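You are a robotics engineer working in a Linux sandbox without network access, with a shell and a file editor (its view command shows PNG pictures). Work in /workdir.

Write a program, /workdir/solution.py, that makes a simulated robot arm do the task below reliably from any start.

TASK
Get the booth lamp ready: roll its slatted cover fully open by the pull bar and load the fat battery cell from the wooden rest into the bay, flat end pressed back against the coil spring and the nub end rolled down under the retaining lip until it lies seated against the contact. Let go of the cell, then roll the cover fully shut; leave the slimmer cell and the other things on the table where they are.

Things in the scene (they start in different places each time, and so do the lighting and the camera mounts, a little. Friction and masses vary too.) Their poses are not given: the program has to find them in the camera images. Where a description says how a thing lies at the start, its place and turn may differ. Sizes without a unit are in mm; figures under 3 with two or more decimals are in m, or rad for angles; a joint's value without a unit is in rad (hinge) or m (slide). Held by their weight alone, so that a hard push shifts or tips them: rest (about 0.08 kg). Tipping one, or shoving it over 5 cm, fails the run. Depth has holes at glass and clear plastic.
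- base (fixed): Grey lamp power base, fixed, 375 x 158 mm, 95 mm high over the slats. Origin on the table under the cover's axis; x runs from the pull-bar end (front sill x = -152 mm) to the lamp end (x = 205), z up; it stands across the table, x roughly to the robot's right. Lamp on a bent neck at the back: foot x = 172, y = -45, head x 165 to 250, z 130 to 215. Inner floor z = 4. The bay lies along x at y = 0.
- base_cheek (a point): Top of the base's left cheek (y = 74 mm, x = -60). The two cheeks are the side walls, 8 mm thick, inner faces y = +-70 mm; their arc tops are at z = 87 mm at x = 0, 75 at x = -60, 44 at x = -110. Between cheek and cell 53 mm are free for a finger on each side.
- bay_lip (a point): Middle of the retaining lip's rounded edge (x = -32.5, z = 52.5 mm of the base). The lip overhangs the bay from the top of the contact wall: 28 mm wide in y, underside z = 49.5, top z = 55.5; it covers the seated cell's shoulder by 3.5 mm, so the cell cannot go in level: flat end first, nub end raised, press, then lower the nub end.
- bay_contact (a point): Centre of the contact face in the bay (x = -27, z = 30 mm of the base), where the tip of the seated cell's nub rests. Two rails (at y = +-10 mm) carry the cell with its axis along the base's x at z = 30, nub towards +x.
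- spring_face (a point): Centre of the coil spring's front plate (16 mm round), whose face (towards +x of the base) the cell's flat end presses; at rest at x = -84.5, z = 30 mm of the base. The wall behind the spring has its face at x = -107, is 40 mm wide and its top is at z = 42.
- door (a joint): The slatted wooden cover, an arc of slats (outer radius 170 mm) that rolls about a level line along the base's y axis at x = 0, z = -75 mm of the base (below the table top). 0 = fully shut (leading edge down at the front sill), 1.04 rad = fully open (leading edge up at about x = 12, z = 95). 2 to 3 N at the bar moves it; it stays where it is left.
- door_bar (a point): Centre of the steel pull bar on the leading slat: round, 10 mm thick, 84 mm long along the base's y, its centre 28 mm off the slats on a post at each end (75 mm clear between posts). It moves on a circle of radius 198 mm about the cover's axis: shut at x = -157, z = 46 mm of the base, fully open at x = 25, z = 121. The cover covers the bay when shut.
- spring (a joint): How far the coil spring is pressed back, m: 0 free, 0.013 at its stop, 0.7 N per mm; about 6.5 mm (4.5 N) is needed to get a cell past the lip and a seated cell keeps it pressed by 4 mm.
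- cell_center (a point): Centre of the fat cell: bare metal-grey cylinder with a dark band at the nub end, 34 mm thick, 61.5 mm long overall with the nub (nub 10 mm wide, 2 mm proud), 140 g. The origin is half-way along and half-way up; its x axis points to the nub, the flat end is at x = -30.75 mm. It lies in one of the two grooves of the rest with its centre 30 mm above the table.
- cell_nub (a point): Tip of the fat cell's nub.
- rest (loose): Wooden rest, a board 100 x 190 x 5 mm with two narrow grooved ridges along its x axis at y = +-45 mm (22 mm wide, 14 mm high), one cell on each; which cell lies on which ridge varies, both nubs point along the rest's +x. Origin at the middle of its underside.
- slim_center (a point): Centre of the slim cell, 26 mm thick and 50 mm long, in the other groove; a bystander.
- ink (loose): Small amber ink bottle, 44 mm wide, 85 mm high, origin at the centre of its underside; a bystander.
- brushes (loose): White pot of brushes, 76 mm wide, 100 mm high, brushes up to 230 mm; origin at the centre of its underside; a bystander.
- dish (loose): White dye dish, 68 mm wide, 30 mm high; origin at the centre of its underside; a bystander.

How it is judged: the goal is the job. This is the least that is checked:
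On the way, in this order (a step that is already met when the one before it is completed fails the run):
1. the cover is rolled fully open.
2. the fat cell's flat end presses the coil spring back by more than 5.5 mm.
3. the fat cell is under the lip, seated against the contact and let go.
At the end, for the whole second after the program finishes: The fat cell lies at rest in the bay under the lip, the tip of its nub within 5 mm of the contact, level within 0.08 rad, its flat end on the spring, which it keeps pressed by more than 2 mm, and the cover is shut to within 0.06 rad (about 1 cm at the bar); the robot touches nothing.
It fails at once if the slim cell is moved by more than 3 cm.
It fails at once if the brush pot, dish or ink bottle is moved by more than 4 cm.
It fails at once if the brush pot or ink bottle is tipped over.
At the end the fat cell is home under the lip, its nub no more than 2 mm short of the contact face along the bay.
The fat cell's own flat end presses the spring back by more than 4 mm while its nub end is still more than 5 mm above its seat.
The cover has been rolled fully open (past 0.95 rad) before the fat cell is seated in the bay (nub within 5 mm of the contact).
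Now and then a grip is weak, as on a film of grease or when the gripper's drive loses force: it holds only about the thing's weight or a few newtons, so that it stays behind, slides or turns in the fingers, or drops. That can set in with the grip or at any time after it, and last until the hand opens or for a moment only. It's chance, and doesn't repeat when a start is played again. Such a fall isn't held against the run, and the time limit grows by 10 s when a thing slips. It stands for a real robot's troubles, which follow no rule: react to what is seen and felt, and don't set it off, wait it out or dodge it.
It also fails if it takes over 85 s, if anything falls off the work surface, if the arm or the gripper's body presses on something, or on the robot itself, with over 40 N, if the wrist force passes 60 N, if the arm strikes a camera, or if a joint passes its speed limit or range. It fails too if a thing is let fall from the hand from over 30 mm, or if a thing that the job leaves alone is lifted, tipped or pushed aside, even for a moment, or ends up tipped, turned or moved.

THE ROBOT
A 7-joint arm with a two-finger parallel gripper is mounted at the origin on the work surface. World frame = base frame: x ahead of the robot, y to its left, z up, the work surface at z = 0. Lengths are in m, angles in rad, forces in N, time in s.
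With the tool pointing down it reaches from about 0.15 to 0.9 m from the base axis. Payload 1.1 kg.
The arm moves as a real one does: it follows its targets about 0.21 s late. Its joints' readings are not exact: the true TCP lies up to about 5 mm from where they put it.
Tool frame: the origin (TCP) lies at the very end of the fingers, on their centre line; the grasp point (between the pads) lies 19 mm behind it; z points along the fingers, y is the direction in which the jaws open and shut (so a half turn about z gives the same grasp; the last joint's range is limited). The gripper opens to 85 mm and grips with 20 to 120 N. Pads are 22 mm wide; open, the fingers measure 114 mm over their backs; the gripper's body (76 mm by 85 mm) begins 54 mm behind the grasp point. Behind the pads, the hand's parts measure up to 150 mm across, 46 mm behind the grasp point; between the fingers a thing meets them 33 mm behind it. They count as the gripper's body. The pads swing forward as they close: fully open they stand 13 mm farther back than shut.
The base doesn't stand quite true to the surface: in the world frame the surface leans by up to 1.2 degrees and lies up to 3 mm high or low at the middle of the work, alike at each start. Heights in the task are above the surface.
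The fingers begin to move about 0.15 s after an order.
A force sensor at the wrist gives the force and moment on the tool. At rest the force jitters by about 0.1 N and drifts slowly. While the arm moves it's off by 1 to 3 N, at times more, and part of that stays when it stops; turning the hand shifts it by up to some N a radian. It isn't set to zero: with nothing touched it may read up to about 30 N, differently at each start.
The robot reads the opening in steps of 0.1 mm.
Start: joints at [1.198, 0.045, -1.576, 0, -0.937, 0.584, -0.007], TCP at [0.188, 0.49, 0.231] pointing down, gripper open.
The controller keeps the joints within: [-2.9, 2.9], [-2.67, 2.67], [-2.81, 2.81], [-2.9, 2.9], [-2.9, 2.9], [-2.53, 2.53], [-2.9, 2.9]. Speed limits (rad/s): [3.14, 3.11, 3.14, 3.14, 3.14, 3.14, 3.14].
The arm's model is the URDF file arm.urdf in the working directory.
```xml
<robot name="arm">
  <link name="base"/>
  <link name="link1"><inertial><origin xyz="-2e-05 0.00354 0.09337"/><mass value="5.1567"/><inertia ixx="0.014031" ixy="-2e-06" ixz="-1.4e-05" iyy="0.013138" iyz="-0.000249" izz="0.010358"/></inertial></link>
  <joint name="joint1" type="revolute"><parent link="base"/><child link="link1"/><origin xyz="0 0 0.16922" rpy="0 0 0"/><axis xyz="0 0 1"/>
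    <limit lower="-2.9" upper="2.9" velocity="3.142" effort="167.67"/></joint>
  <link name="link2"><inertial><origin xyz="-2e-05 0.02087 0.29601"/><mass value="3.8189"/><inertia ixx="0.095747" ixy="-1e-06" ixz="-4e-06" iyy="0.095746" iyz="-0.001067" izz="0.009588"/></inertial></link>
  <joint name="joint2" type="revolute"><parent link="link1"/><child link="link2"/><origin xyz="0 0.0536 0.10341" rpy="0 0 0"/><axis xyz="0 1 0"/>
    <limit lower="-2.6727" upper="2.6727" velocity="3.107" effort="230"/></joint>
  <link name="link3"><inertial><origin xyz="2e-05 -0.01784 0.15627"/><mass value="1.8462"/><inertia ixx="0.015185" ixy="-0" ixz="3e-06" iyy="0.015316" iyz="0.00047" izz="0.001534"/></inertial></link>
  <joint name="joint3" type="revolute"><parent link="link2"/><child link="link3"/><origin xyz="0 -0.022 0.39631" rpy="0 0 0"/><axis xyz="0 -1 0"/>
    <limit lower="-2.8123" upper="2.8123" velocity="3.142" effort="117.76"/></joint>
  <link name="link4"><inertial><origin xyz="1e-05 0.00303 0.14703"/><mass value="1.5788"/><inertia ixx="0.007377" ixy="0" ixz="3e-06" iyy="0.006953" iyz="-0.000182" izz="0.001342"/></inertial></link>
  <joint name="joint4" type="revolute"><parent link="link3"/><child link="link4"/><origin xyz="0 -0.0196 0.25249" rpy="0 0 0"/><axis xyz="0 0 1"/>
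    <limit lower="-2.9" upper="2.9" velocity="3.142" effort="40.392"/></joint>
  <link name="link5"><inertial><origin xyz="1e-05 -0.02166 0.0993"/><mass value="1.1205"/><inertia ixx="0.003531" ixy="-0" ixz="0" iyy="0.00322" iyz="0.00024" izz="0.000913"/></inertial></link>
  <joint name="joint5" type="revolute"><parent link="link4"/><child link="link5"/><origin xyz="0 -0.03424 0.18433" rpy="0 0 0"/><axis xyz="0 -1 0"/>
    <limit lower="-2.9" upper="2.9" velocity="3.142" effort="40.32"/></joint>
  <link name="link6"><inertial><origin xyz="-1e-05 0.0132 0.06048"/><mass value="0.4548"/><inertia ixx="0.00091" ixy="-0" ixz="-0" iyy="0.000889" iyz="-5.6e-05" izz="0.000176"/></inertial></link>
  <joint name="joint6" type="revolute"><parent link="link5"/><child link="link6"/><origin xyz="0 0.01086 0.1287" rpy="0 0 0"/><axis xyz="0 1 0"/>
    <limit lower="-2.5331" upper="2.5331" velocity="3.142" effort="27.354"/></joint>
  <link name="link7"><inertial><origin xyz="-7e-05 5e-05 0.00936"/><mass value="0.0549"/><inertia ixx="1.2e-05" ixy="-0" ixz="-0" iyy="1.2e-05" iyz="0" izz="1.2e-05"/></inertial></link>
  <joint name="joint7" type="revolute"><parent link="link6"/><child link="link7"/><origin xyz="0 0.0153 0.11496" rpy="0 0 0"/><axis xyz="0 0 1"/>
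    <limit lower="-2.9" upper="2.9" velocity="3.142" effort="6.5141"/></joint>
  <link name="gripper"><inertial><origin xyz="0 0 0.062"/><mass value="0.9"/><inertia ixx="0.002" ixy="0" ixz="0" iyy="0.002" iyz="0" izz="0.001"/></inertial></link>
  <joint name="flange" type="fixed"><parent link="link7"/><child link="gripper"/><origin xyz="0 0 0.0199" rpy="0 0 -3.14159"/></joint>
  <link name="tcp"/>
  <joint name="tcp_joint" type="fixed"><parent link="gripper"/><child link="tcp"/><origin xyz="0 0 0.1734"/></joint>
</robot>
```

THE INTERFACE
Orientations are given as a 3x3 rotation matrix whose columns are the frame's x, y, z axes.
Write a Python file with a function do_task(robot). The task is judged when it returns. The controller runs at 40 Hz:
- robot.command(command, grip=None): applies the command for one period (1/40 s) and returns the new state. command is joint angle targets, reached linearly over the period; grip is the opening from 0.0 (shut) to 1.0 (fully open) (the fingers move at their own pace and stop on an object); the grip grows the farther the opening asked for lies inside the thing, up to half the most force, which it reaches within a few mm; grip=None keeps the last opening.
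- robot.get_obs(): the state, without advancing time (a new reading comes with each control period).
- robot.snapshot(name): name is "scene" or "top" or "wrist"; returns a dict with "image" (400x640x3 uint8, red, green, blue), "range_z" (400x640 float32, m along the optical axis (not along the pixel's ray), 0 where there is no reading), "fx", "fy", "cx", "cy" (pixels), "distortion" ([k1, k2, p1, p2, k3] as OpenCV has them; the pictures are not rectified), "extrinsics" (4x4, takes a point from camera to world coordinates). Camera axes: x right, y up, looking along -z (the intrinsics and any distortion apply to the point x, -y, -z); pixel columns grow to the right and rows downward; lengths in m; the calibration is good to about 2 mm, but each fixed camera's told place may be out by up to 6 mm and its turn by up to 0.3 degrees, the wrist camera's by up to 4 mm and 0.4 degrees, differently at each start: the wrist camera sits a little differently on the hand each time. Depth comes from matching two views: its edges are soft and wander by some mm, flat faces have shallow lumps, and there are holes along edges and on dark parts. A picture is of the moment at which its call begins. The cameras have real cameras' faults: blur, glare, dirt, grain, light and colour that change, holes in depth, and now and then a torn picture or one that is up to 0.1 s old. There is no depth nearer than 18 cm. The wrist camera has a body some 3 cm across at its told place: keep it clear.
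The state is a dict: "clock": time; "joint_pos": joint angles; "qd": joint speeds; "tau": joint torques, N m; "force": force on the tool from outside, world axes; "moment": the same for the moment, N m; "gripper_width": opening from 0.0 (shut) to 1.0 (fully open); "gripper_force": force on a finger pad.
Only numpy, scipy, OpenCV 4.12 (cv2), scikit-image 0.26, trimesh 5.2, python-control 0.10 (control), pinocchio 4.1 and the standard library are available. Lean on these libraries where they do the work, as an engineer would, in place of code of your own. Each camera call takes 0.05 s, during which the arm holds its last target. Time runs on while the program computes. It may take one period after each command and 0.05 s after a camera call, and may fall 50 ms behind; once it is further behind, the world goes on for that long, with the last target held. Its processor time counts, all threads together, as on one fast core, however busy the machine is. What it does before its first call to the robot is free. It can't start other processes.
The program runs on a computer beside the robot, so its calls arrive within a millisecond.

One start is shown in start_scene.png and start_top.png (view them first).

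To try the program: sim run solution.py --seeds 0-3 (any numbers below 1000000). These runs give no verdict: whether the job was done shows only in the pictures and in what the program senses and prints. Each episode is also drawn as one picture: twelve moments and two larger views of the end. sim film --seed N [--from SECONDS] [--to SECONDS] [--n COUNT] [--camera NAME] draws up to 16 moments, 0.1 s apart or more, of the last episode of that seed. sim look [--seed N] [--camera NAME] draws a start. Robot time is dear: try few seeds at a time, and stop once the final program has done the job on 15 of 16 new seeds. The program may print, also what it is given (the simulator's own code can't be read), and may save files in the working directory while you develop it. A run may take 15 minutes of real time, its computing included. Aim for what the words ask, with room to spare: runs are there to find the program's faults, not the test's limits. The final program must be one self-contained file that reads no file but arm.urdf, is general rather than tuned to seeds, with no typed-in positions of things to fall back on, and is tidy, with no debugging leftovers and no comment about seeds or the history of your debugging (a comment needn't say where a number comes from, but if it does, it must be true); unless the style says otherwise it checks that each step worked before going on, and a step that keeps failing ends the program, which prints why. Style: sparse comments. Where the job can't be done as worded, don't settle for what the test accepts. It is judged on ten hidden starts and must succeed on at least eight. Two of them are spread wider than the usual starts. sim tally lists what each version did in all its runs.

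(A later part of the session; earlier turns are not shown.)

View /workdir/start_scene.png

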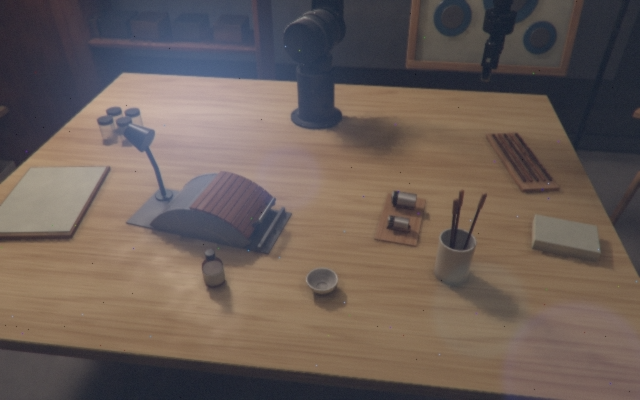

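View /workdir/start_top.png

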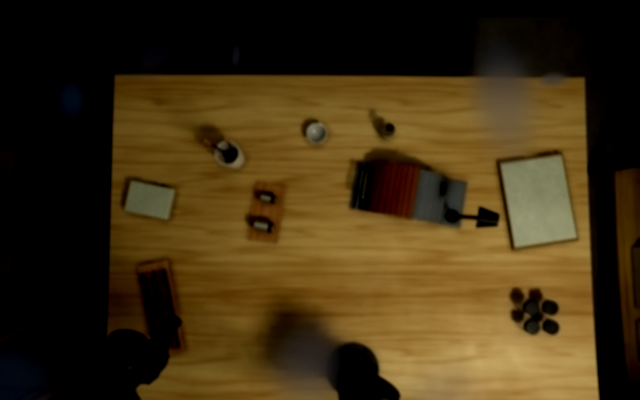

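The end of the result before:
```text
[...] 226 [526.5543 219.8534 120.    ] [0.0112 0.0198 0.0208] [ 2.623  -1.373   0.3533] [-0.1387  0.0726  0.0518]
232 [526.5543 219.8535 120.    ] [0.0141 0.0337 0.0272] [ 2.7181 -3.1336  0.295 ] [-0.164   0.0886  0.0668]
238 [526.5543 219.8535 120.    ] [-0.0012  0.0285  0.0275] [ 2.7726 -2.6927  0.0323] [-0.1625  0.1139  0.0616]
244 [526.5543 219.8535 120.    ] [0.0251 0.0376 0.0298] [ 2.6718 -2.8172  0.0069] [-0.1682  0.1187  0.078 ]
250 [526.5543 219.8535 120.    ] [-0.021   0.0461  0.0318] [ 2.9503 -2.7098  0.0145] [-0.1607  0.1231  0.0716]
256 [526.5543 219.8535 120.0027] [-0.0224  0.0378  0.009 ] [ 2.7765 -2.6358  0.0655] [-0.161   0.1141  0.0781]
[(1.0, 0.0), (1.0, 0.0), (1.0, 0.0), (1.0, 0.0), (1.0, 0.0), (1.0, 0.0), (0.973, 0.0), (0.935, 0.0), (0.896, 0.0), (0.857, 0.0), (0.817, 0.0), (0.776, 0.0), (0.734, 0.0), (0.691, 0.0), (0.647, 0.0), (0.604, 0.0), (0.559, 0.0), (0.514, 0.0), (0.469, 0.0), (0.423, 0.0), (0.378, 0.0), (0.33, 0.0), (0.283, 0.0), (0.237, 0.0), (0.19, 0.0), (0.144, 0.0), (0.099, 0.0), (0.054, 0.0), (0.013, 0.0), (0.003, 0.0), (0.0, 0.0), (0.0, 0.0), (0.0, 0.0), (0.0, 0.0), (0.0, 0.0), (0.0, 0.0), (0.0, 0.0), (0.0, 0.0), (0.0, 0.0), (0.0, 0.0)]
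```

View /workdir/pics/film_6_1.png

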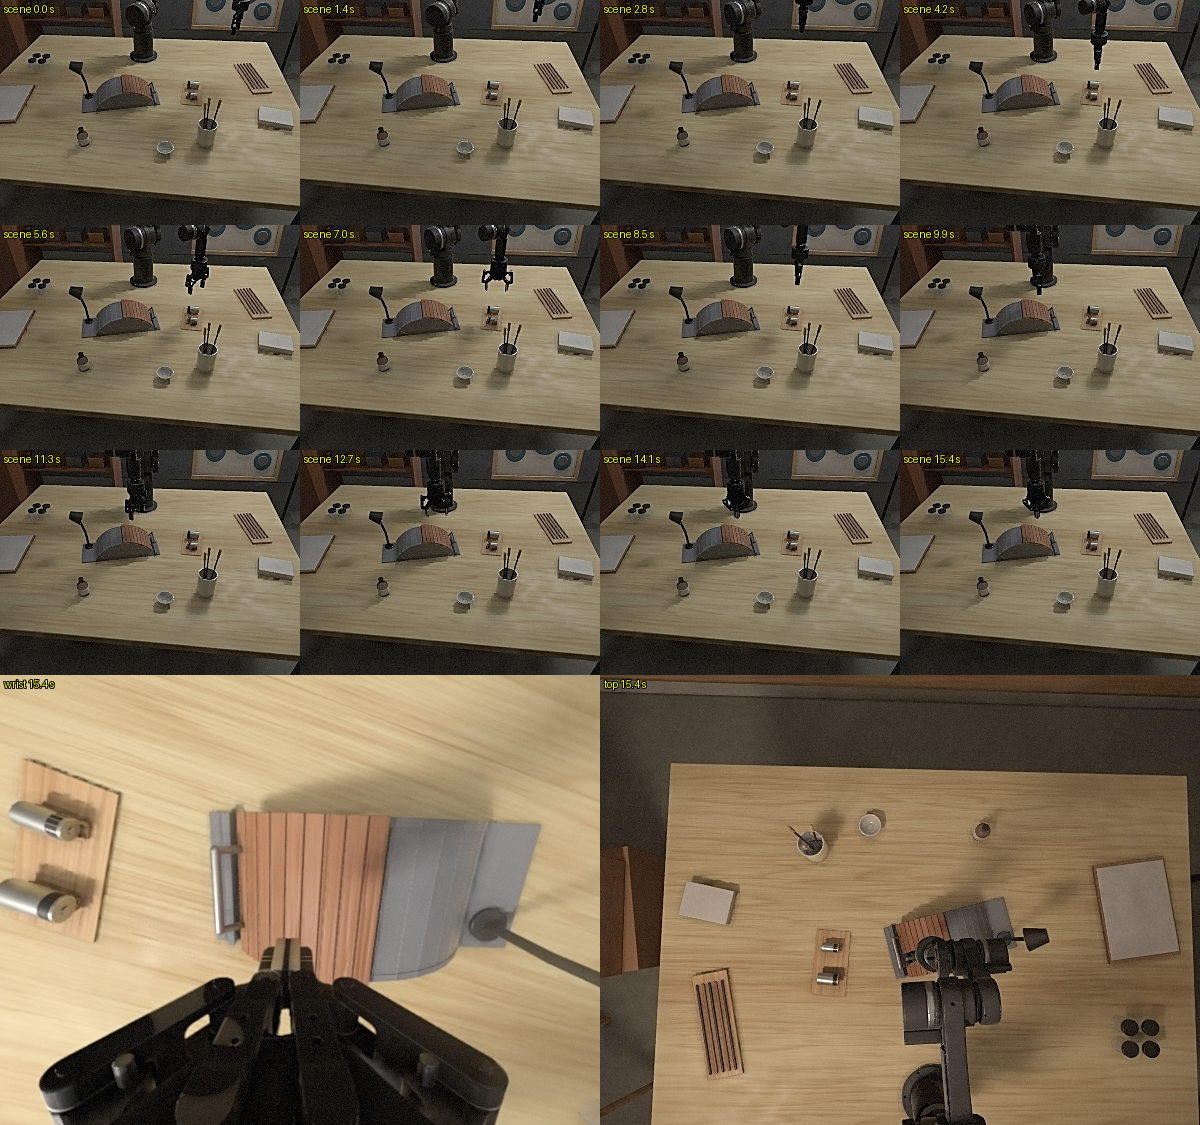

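```bash
cd /workdir; cat > solution.py <<'E'
"""Roll the lamp base's cover open, load the fat cell into the bay, roll the cover shut."""
import cv2
import numpy as np
import pinocchio as pin
from numpy.linalg import inv, norm
from scipy import ndimage
from scipy.optimize import least_squares
from scipy.spatial.transform import Rotation

DT = 1 / 40
Q_MAX = np.array([2.9, 2.67, 2.81, 2.9, 2.9, 2.53, 2.9]) - 0.05
MAX_JOINT_STEP = 2.2 * DT
STROKE = 0.085

AXIS_Z, COVER_R, BAR_R = -0.075, 0.170, 0.198
BAR_SHUT, COVER_TRAVEL = np.arctan2(-0.157, 0.121), 1.04
PLATE_X, PLATE_TOP, SPRING_TRAVEL = -0.0845, 0.038, 0.013
CONTACT_X, SEAT_Z = -0.027, 0.030
CELL_R, CELL_HALF, NUB = 0.017, 0.03075, 0.002

BAR_DEPTH, CELL_DEPTH = 0.012, 0.015  # how far behind the TCP each is held
ENTRY_TILT, ENTRY_OVERLAP = np.radians(35), 0.010
SEAT_OVERLAP = PLATE_TOP - SEAT_Z + CELL_R


class StepFailed(Exception):
    pass


# ---------------------------------------------------------------- geometry

def pose(p=(0, 0, 0), R=np.eye(3)):
    T = np.eye(4)
    T[:3, :3], T[:3, 3] = R, p
    return T


def shift(x=0.0, y=0.0, z=0.0):
    return pose((x, y, z))


def turn(axis, angle):
    return pose(R=Rotation.from_euler(axis, angle).as_matrix())


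def frame(origin, x, z):
    z = z / norm(z)
    x = x - z * (x @ z)
    x = x / norm(x)
    return pose(origin, np.column_stack([x, np.cross(z, x), z]))


def apply(T, points):
    return np.asarray(points) @ T[:3, :3].T + T[:3, 3]


def blend(A, B, s):
    w = pin.log3(A[:3, :3].T @ B[:3, :3])
    return pose(A[:3, 3] + s * (B[:3, 3] - A[:3, 3]), A[:3, :3] @ pin.exp3(s * w))


def eased(seconds):
    s = np.linspace(0, 1, round(seconds / DT) + 1)[1:]
    return s ** 3 * (10 - 15 * s + 6 * s * s)


DOWN = turn('y', np.pi)


# ---------------------------------------------------------------- arm

class Arm:
    def __init__(self, robot):
        self.model = pin.buildModelFromUrdf('arm.urdf')
        self.data = self.model.createData()
        self.tcp = self.model.getFrameId('tcp')
        self.robot = robot
        self.obs = robot.get_obs()
        self.q = np.array(self.obs['joint_pos'])
        self.target = self.fk(self.q)
        self.forces = [self.obs['force']]
        self.bias = np.array(self.obs['force'])

    def fk(self, q):
        pin.framesForwardKinematics(self.model, self.data, np.asarray(q))
        return self.data.oMf[self.tcp].homogeneous.copy()

    def ik(self, T):
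        q = self.q
        for _ in range(40):
            now = self.fk(q)
            error = np.r_[T[:3, 3] - now[:3, 3], pin.log3(T[:3, :3] @ now[:3, :3].T)]
            if norm(error) < 2e-5:
                return q
            J = pin.computeFrameJacobian(self.model, self.data, q, self.tcp, pin.LOCAL_WORLD_ALIGNED)
            q = np.clip(q + J.T @ np.linalg.solve(J @ J.T + 1e-6 * np.eye(6), error), -Q_MAX, Q_MAX)
        raise StepFailed('a pose is out of reach')

    @property
    def actual(self):
        return self.fk(self.obs['joint_pos'])

    @property
    def force(self):
        return np.mean(self.forces[-3:], axis=0) - self.bias

    @property
    def opening(self):
        return self.obs['gripper_width'] * STROKE

    def step(self, T=None, opening=None):
        start = self.q
        if T is not None:
            self.q, self.target = self.ik(T), T
        parts = 1 + int(np.abs(self.q - start).max() / MAX_JOINT_STEP)
        for i in range(1, parts + 1):
            self.obs = self.robot.command(start + (self.q - start) * i / parts,
                                          None if opening is None else opening / STROKE)
            self.forces.append(self.obs['force'])

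    def wait(self, seconds, opening=None):
        for _ in range(round(seconds / DT)):
            self.step(None, opening)

    def settle(self):
        for _ in range(40):
            self.step()
            if np.abs(self.obs['joint_pos'] - self.q).max() < 0.0015:
                break

    def tare(self):
        self.settle()
        self.wait(0.15)
        self.bias = np.mean(self.forces[-6:], axis=0)

    def move(self, T, opening=None, speed=0.2):
        start = self.target
        angle = norm(pin.log3(start[:3, :3].T @ T[:3, :3]))
        for s in eased(0.35 + max(norm(T[:3, 3] - start[:3, 3]) / speed, angle / 1.4)):
            self.step(blend(start, T, s), opening)

    def probe(self, direction, reach, speed, limit):
        """Move along direction until the opposing force passes limit; tell whether it did."""
        start = self.target
        for travel in np.arange(0, reach + 0.25 * speed, speed * DT):
            self.step(pose(min(travel, reach) * direction) @ start)
            if -self.force @ direction > limit:
                self.step(pose(direction * ((self.actual - start)[:3, 3] @ direction)) @ start)
                return True
        return False


# ---------------------------------------------------------------- vision

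class View:
    """The pixels of one picture that have depth, as world points."""

    def __init__(self, shot, correction=np.eye(4)):
        depth = shot['range_z']
        self.shape = depth.shape
        self.rows, self.cols = np.nonzero(depth > 0)
        K = np.array([[shot['fx'], 0, shot['cx']], [0, shot['fy'], shot['cy']], [0, 0, 1]])
        pixels = np.stack([self.cols, self.rows], axis=1).astype(np.float32)[:, None]
        rays = cv2.undistortPoints(pixels, K, np.asarray(shot['distortion']))[:, 0]
        z = depth[self.rows, self.cols]
        local = np.column_stack([rays[:, 0] * z, -rays[:, 1] * z, -z])
        self.points = apply(correction @ shot['extrinsics'], local)
        self.grey = shot['image'][self.rows, self.cols].mean(axis=1)

    def blobs(self, keep, least):
        """Index arrays of the connected patches among the kept points, largest first."""
        mask = np.zeros(self.shape, bool)
        mask[self.rows[keep], self.cols[keep]] = True
        labels = ndimage.label(mask)[0][self.rows, self.cols]
        sizes = np.bincount(labels)
        return [np.flatnonzero(labels == i) for i in np.argsort(-sizes) if i and sizes[i] >= least]

    def table(self, near, radius=0.3):
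        """A frame on the table's surface under the point near."""
        p = self.points[::5] - (near[0], near[1], 0)
        p = p[(np.abs(p[:, 2]) < 0.025) & (np.hypot(p[:, 0], p[:, 1]) < radius)]
        if len(p) < 300:
            raise StepFailed('the table is not in view')
        A = np.column_stack([p[:, :2], np.ones(len(p))])
        keep = np.ones(len(p), bool)
        for _ in range(6):
            c = np.linalg.lstsq(A[keep], p[keep, 2], rcond=None)[0]
            off = np.abs(p[:, 2] - A @ c)
            keep = off < 3 * np.median(off)
        return frame((near[0], near[1], c[2]), np.array([1.0, 0, 0]), np.array([-c[0], -c[1], 1]))


def footprint(points):
    """Centre, width, length and heading of the smallest rectangle round the points."""
    centre, (a, b), angle = cv2.minAreaRect(points[:, :2].astype(np.float32))
    return centre, min(a, b), max(a, b), np.radians(angle + 90 * (a < b))


def spot_base(view):
    table = view.table((0.5, 0), 0.45)
    p = apply(inv(table), view.points)
    keep = (np.abs(p[:, 0]) < 0.38) & (np.abs(p[:, 1]) < 0.6) & (p[:, 2] > 0.05) & (p[:, 2] < 0.11)
    for blob in view.blobs(keep, 1000):
        centre, width, length, heading = footprint(p[blob])
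        if 0.13 < width < 0.20 and 0.19 < length < 0.30:
            return table @ shift(*centre) @ turn('z', heading + np.pi * (np.sin(heading) > 0))
    raise StepFailed('the lamp base is not to be seen')


def spot_cell(view):
    table = view.table((0.5, 0), 0.45)
    p = apply(inv(table), view.points)
    keep = (np.abs(p[:, 0]) < 0.38) & (np.abs(p[:, 1]) < 0.65) & (p[:, 2] > 0.022)
    for blob in view.blobs(keep, 70):
        centre, width, length, heading = footprint(p[blob])
        if 0.026 < width < 0.048 and 0.052 < length < 0.08 and 0.04 < np.percentile(p[blob, 2], 80) < 0.054:
            return table @ shift(*centre, 0.03) @ turn('z', heading + np.pi * (np.sin(heading) > 0))
    raise StepFailed('the fat cell is not to be seen')


def polar(p):
    """Radius and angle from the vertical about the cover's axis, for points in the base's frame."""
    return np.hypot(p[:, 0], p[:, 2] - AXIS_Z), np.arctan2(p[:, 0], p[:, 2] - AXIS_Z)


def fit_base(view, guess):
    """The base's pose from the arc and the side edges of the shut cover."""
    base = view.table(guess[:3, 3])
    base = frame(base[:3, 3], guess[:3, 0], base[:3, 2])
    for band in (0.02, 0.004):
        p = apply(inv(base), view.points)
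        radius, angle = polar(p)
        p = p[(np.abs(radius - COVER_R) < band) & (angle > -0.8) & (angle < -0.05) & (np.abs(p[:, 1]) < 0.11)]
        if len(p) < 2000:
            raise StepFailed('the cover is not in view')

        def misfit(v):
            return polar(apply(inv(shift(v[0]) @ turn('z', v[1])), p[::4]))[0] - COVER_R

        fit = least_squares(misfit, [0, 0], loss='cauchy', f_scale=0.001, x_scale=[1, 10])
        base = base @ shift(fit.x[0]) @ turn('z', fit.x[1])
    p = apply(inv(base), view.points)
    radius, angle = polar(p)
    on_arc = (np.abs(radius - COVER_R) < 0.0025) & (np.abs(p[:, 1]) < 0.11)
    strips = [p[on_arc & (np.abs(angle - a) < 0.03), 1] for a in np.arange(-0.75, -0.05, 0.06)]
    edges = [np.percentile(y, [1, 99]) for y in strips if len(y) > 100]
    middles = [e.mean() for e in edges if abs(e[1] - e[0] - 0.153) < 0.006]
    if len(middles) < 3 or np.median(np.abs(fit.fun)) > 0.0015:
        raise StepFailed('the cover does not fit its model')
    return base @ shift(y=np.median(middles))


def cover_angle(view, base):
    p = apply(inv(base), view.points)
    radius, angle = polar(p)
    bar = (np.abs(radius - BAR_R) < 0.008) & (np.abs(p[:, 1]) < 0.03) & (angle > -1.0) & (angle < 0.25)
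    if bar.sum() < 60:
        raise StepFailed('the pull bar is not in view')
    p, start = p[bar], np.median(angle[bar])
    fit = least_squares(lambda a: np.hypot(p[:, 0] - BAR_R * np.sin(a), p[:, 2] - AXIS_Z - BAR_R * np.cos(a)) - 0.005,
                        start, loss='cauchy', f_scale=0.001)
    return fit.x[0] - BAR_SHUT


def fit_cell(view, guess):
    """The fat cell's pose, x towards the nub, from its round side and dark band."""
    cell = guess
    for margin in (0.015, 0.004):
        p = apply(inv(cell), view.points)
        p = p[(np.abs(p[:, 0]) < 0.026) & (np.hypot(p[:, 1], p[:, 2]) < CELL_R + margin) & (p[:, 2] > -0.003)]
        if len(p) < 200:
            raise StepFailed('the fat cell is not in view')

        def moved(v):
            return shift(0, v[0], v[1]) @ turn('zy', v[2:])

        fit = least_squares(lambda v: norm(apply(inv(moved(v)), p)[:, 1:], axis=1) - CELL_R,
                            np.zeros(4), loss='cauchy', f_scale=0.001, x_scale=[1, 1, 40, 40])
        cell = cell @ moved(fit.x)
        p = apply(inv(cell), view.points)
        side = (np.abs(norm(p[:, 1:], axis=1) - CELL_R) < 0.002) & (p[:, 2] > 0.006) & (np.abs(p[:, 0]) < 0.05)
        ends = np.percentile(p[side, 0], [1, 99])
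        cell = cell @ shift(ends.mean())
    if np.median(np.abs(fit.fun)) > 0.0012 or abs(ends[1] - ends[0] - 0.058) < -1:
        raise StepFailed('the fat cell does not fit its model')
    x, grey = p[side, 0] - ends.mean(), view.grey[side]
    back, front = (np.median(grey[np.abs(x - at) < 0.003]) for at in (-0.024, 0.024))
    print('cell', ends, back, front, np.median(np.abs(fit.fun)))
    return cell @ turn('z', np.pi * (back < front)) @ shift(NUB / 2)


def mount_error(tools, bases):
    """The wrist camera's error in the tool frame that makes two sightings of the base agree."""
    def error(v):
        return shift(v[0], v[1]) @ turn('xy', v[2:])

    def mismatch(v):
        a, b = (tool @ error(v) @ inv(tool) @ base for tool, base in zip(tools, bases))
        gap = inv(a) @ b
        return np.r_[gap[:2, 3], gap[:2, 2]]

    return error(least_squares(mismatch, np.zeros(4)).x)


# ---------------------------------------------------------------- the job

def retry(action, tries=3):
    for left in reversed(range(tries)):
        try:
            return action()
        except StepFailed:
            if not left:
                raise


class Job:
    def __init__(self, robot):
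        self.robot = robot
        self.arm = Arm(robot)
        self.mount = np.eye(4)
        self.base = self.cell = None

    def look(self, measure, *args):
        def once():
            self.arm.settle()
            tool = self.arm.actual
            return measure(View(self.robot.snapshot('wrist'), tool @ self.mount @ inv(tool)), *args)
        return retry(once)

    def survey(self):
        def overview():
            view = View(self.robot.snapshot('top'))
            return spot_base(view), spot_cell(view)

        self.base, self.cell = retry(overview, 5)
        above = self.base @ shift(-0.06, -0.03, 0.17) @ DOWN
        tools, bases = [], []
        for spin in (0, np.pi / 2):
            self.arm.move(above @ turn('z', spin), speed=0.3)
            bases.append(self.look(fit_base, self.base))
            tools.append(self.arm.actual)
        self.mount = mount_error(tools, bases)
        self.base = tools[0] @ self.mount @ inv(tools[0]) @ bases[0]
        print('mount', self.mount.round(4), 'base', self.base.round(4))

    def at_bar(self, angle):
        """The tool pose with the bar between the pads; the hand leans half as far as the bar."""
        a = BAR_SHUT + angle
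        return (self.base @ shift(BAR_R * np.sin(a), 0, AXIS_Z + BAR_R * np.cos(a)) @ turn('y', a / 2)
                @ DOWN @ turn('z', np.pi / 2) @ shift(z=BAR_DEPTH))

    def roll_cover(self, start, end):
        arm = self.arm
        sense = 1 if end > 0 else -1
        arm.move(self.at_bar(start) @ shift(z=-0.05), 0.028)
        arm.move(self.at_bar(start))
        arm.settle()
        arm.wait(0.35, 0.012)  # the jaws cage the bar, so it can turn and slide between them
        arm.tare()
        near = end - sense * 0.03
        for s in eased(2.6):
            arm.step(self.at_bar(start + s * (near - start)))
            if norm(arm.force) > 20:
                raise StepFailed('cover jam')
        for angle in near + sense * np.arange(0, 0.07, 0.05 * DT):
            arm.step(self.at_bar(angle))
            a = BAR_SHUT + angle
            if -sense * arm.force @ self.base[:3, :3] @ (np.cos(a), 0, -np.sin(a)) > 7:
                break
        print('stop', angle, arm.obs['clock'])
        arm.move(self.at_bar(angle - sense * 0.015), 0.028)
        arm.move(arm.target @ shift(z=-0.05))

    def over_bay(self):
        return self.base @ shift(-0.05, 0, 0.15) @ DOWN

    def pick(self):
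        arm = self.arm
        arm.move(frame(self.cell[:3, 3], self.cell[:3, 0], self.base[:3, 2]) @ shift(0.01, 0, 0.10) @ DOWN, 0.056)
        self.cell = self.look(fit_cell, self.cell)
        self.cell = frame(self.cell[:3, 3], self.cell[:3, 0], self.base[:3, 2])
        grasp = self.cell @ GRIP
        arm.move(grasp @ shift(z=-0.04))
        arm.move(grasp, speed=0.1)
        arm.tare()
        arm.wait(0.7, 0.02)
        self.robot.snapshot('wrist')
        arm.move(grasp @ shift(z=-0.06), speed=0.1)
        self.robot.snapshot('wrist')

    def at_plate(self, plate_x, tilt, overlap):
        """The tool pose with the flat end on the spring plate's top edge, overlap above the cell's rim."""
        return self.base @ shift(plate_x, 0, PLATE_TOP) @ turn('y', -tilt) @ shift(CELL_HALF, 0, CELL_R - overlap) @ GRIP

    def insert(self):
        arm = self.arm
        along, up = self.base[:3, 0], self.base[:3, 2]
        entry = self.at_plate(PLATE_X + 0.003, ENTRY_TILT, ENTRY_OVERLAP)
        arm.move(self.base @ shift(-0.19, 0, 0.10) @ GRIP)
        arm.move(pose(0.035 * up) @ entry)
        self.robot.snapshot('wrist')
        arm.move(entry, speed=0.08)
        arm.tare()
        self.robot.snapshot('wrist')
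        hit = arm.probe(-along, 0.022, 0.008, 13)
        x = PLATE_X + 0.003 + (arm.target - entry)[:3, 3] @ along + 0.0015
        print('press', hit, x, arm.obs['clock'])
        self.robot.snapshot('wrist')
        arm.move(self.at_plate(x, ENTRY_TILT, ENTRY_OVERLAP))
        for s in eased(3.0):
            overlap = ENTRY_OVERLAP + (SEAT_OVERLAP - 0.002 - ENTRY_OVERLAP) * s ** 1.5
            x += 0.002 * DT * max(arm.force @ along - 11, 0)
            arm.step(self.at_plate(x, ENTRY_TILT * (1 - s), overlap))
        arm.settle()
        self.robot.snapshot('wrist')
        print('rolled', x, arm.obs['clock'])
        print(arm.probe(-up, 0.005, 0.005, 8), arm.obs['clock'])
        arm.move(pose(0.006 * along) @ arm.target, speed=0.02)
        arm.settle()
        self.robot.snapshot('wrist')
        arm.wait(0.5, 0.048)
        arm.move(self.over_bay())
        arm.wait(0.5, 0.085)
        print('seat', inv(self.base) @ self.look(fit_cell, self.base @ shift(CONTACT_X - CELL_HALF, 0, SEAT_Z)))

    def run(self):
        self.survey()
        self.roll_cover(0, COVER_TRAVEL)
        self.arm.move(self.over_bay() @ shift(z=-0.02), 0.085)
        print('cover', self.look(cover_angle, self.base))
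        self.pick()
        self.insert()
        self.roll_cover(COVER_TRAVEL, 0)
        self.arm.move(self.base @ shift(-0.15, -0.03, 0.15) @ DOWN @ turn('z', np.pi / 2), 0.085)
        print('cover', self.look(cover_angle, self.base))


GRIP = DOWN @ shift(z=CELL_DEPTH)


def do_task(robot):
    try:
        Job(robot).run()
    except StepFailed as failure:
        print('Stopped:', failure)
E
cat > dev/mk.sh <<'E'
cd /workdir
cat solution.py dev/rec.py > dev/t.py
cat >> dev/t.py <<'X'
_do=do_task
def do_task(robot):
    r=Rec(robot)
    try: _do(r)
    finally: r.save('t')
X
E
sh dev/mk.sh
cat > dev/a2.py <<'E'
import sys,pickle,glob,time;sys.path.insert(0,'.')
from solution import *
np.set_printoptions(precision=4,suppress=True,linewidth=160)
class R0:
    def get_obs(s): return {'joint_pos':np.zeros(7),'force':np.zeros(3)}
a=Arm(R0())
if __name__=='__main__':
  for f in sorted(glob.glob('data/e1*')):
    d=pickle.load(open(f,'rb'));S=d['snaps']
    t=time.time();v=View(S[0][2]);B=spot_base(v);C=spot_cell(v);print(time.time()-t)
    tools=[a.fk(S[i][1]['joint_pos']) for i in(7,9)];t=time.time()
    bases=[fit_base(View(S[i][2]),B) for i in (7,9)];print(time.time()-t)
    E=mount_error(tools,bases);print(E)
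    for i in(3,4,5,6):
        T=a.fk(S[i][1]['joint_pos']);c=fit_cell(View(S[i][2],T@E@inv(T)),C);print(c[:3,3],c[:3,0])
    print([cover_angle(View(S[i][2]),b) for i,b in zip((7,9),bases)])
E
python dev/a2.py
```

```text
1.0356450080871582
0.5149121284484863
[[ 1.     -0.      0.001   0.0015]
 [-0.      1.      0.0012  0.0017]
 [-0.001  -0.0012  1.      0.    ]
 [ 0.      0.      0.      1.    ]]
cell [-0.0287  0.0287] 81.33333333333333 35.0 0.0003858689189791247
[0.3348 0.3008 0.0256] [-0.0736 -0.9973  0.0026]
cell [-0.0289  0.0288] 79.33333333333333 35.0 0.00040805417725837956
[0.3349 0.3006 0.0256] [-0.0686 -0.9976  0.0014]
cell [-0.0283  0.0284] 97.0 49.666666666666664 0.000437791054845052
[0.3335 0.3    0.0256] [-0.0747 -0.9971  0.0105]
cell [-0.0284  0.0285] 99.33333333333333 49.666666666666664 0.0004477406849447141
[0.3334 0.3001 0.0256] [-0.0698 -0.9975  0.0062]
[np.float64(0.05468377453296369), np.float64(0.05347707522198275)]
0.20983052253723145
0.20522832870483398
[[ 1.     -0.      0.0006  0.0022]
 [ 0.      1.      0.0051 -0.002 ]
 [-0.0006 -0.0051  1.      0.    ]
 [ 0.      0.      0.      1.    ]]
cell [-0.029  0.029] 204.33333333333334 83.33333333333333 0.0004053369092596529
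[0.5253 0.2189 0.0264] [ 0.1517 -0.9884  0.0038]
cell [-0.0287  0.0287] 210.5 83.66666666666667 0.00039621084914990765
[0.5253 0.2192 0.0265] [ 0.1518 -0.9884  0.0067]
cell [-0.0286  0.0287] 218.83333333333331 83.66666666666667 0.0004114023394893012
[0.524  0.2181 0.0265] [ 0.152  -0.9884  0.005 ]
cell [-0.0285  0.0286] 222.0 84.66666666666667 0.0004476818287313285
[0.524  0.2181 0.0265] [ 0.147  -0.9891  0.0063]
[np.float64(0.19670990323506976), np.float64(0.19723454708907773)]
```

```bash
cd /workdir; python - <<'E'
s=open('solution.py').read()
s=s.replace("self.roll_cover(0, COVER_TRAVEL)","self.roll_cover(self.look(cover_angle, self.base), COVER_TRAVEL)")
s=s.replace("""        arm.move(self.at_bar(start) @ shift(z=-0.05), 0.028)
""","""        print('start', start)
        arm.move(self.at_bar(start) @ shift(z=-0.05), 0.028)
""")
s=s.replace("""        print('cover', self.look(cover_angle, self.base))
        self.pick()""","""        opened = self.look(cover_angle, self.base)
        print('cover', opened)
        self.pick()""").replace("self.roll_cover(COVER_TRAVEL, 0)","self.roll_cover(opened, 0)")
open('solution.py','w').write(s)
E
sh dev/mk.sh; sim run dev/t.py --seeds 0
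```

```text
seed 0: ran (47.47 s, 0.42 s of it while the program computed)
  peaks (forces smoothed over 0.04 s; joint_speed as a share of its limit): {'wrist_N': 15.96, 'joint_speed': 0.58}
  printed:
    mount [[ 1.0e+00 -0.0e+00  5.0e-04  2.5e-03]
     [ 0.0e+00  1.0e+00  5.0e-03 -2.3e-03]
     [-5.0e-04 -5.0e-03  1.0e+00  0.0e+00]
     [ 0.0e+00  0.0e+00  0.0e+00  1.0e+00]] base [[-0.2953  0.9554 -0.0071  0.5262]
     [-0.9554 -0.2953 -0.008  -0.2506]
     [-0.0097  0.0044  0.9999 -0.0046]
     [ 0.      0.      0.      1.    ]]
    start 0.19689769249250033
    stop 1.065 11.55
    cover 1.039804955466278
    cell [-0.02883586  0.02883279] 178.0 84.5 0.000431005572441686
    press False -0.10200000000000001 27.95
    rolled -0.09856022945232806 32.35
    True 33.375
    cell [-0.03826597  0.03841962] 212.33333333333334 88.33333333333334 0.0004604832793737128
    seat [[ 9.99904696e-01 -1.31350581e-03 -1.37431616e-02 -4.86320441e-02]
     [ 1.31375433e-03  9.99999137e-01  9.05544671e-06  1.25614056e-03]
     [ 1.37431379e-02 -2.71097218e-05  9.99905558e-01  3.06122067e-02]
     [ 0.00000000e+00  0.00000000e+00  0.00000000e+00  1.00000000e+00]]
    start 1.039804955466278
    stop -0.02000000000000001 43.7
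    cover -0.0004140286376788094
    data/t_215821756.pkl
seed 0 drawn, picture: /workdir/pics/film_7_0.png
1 run
```

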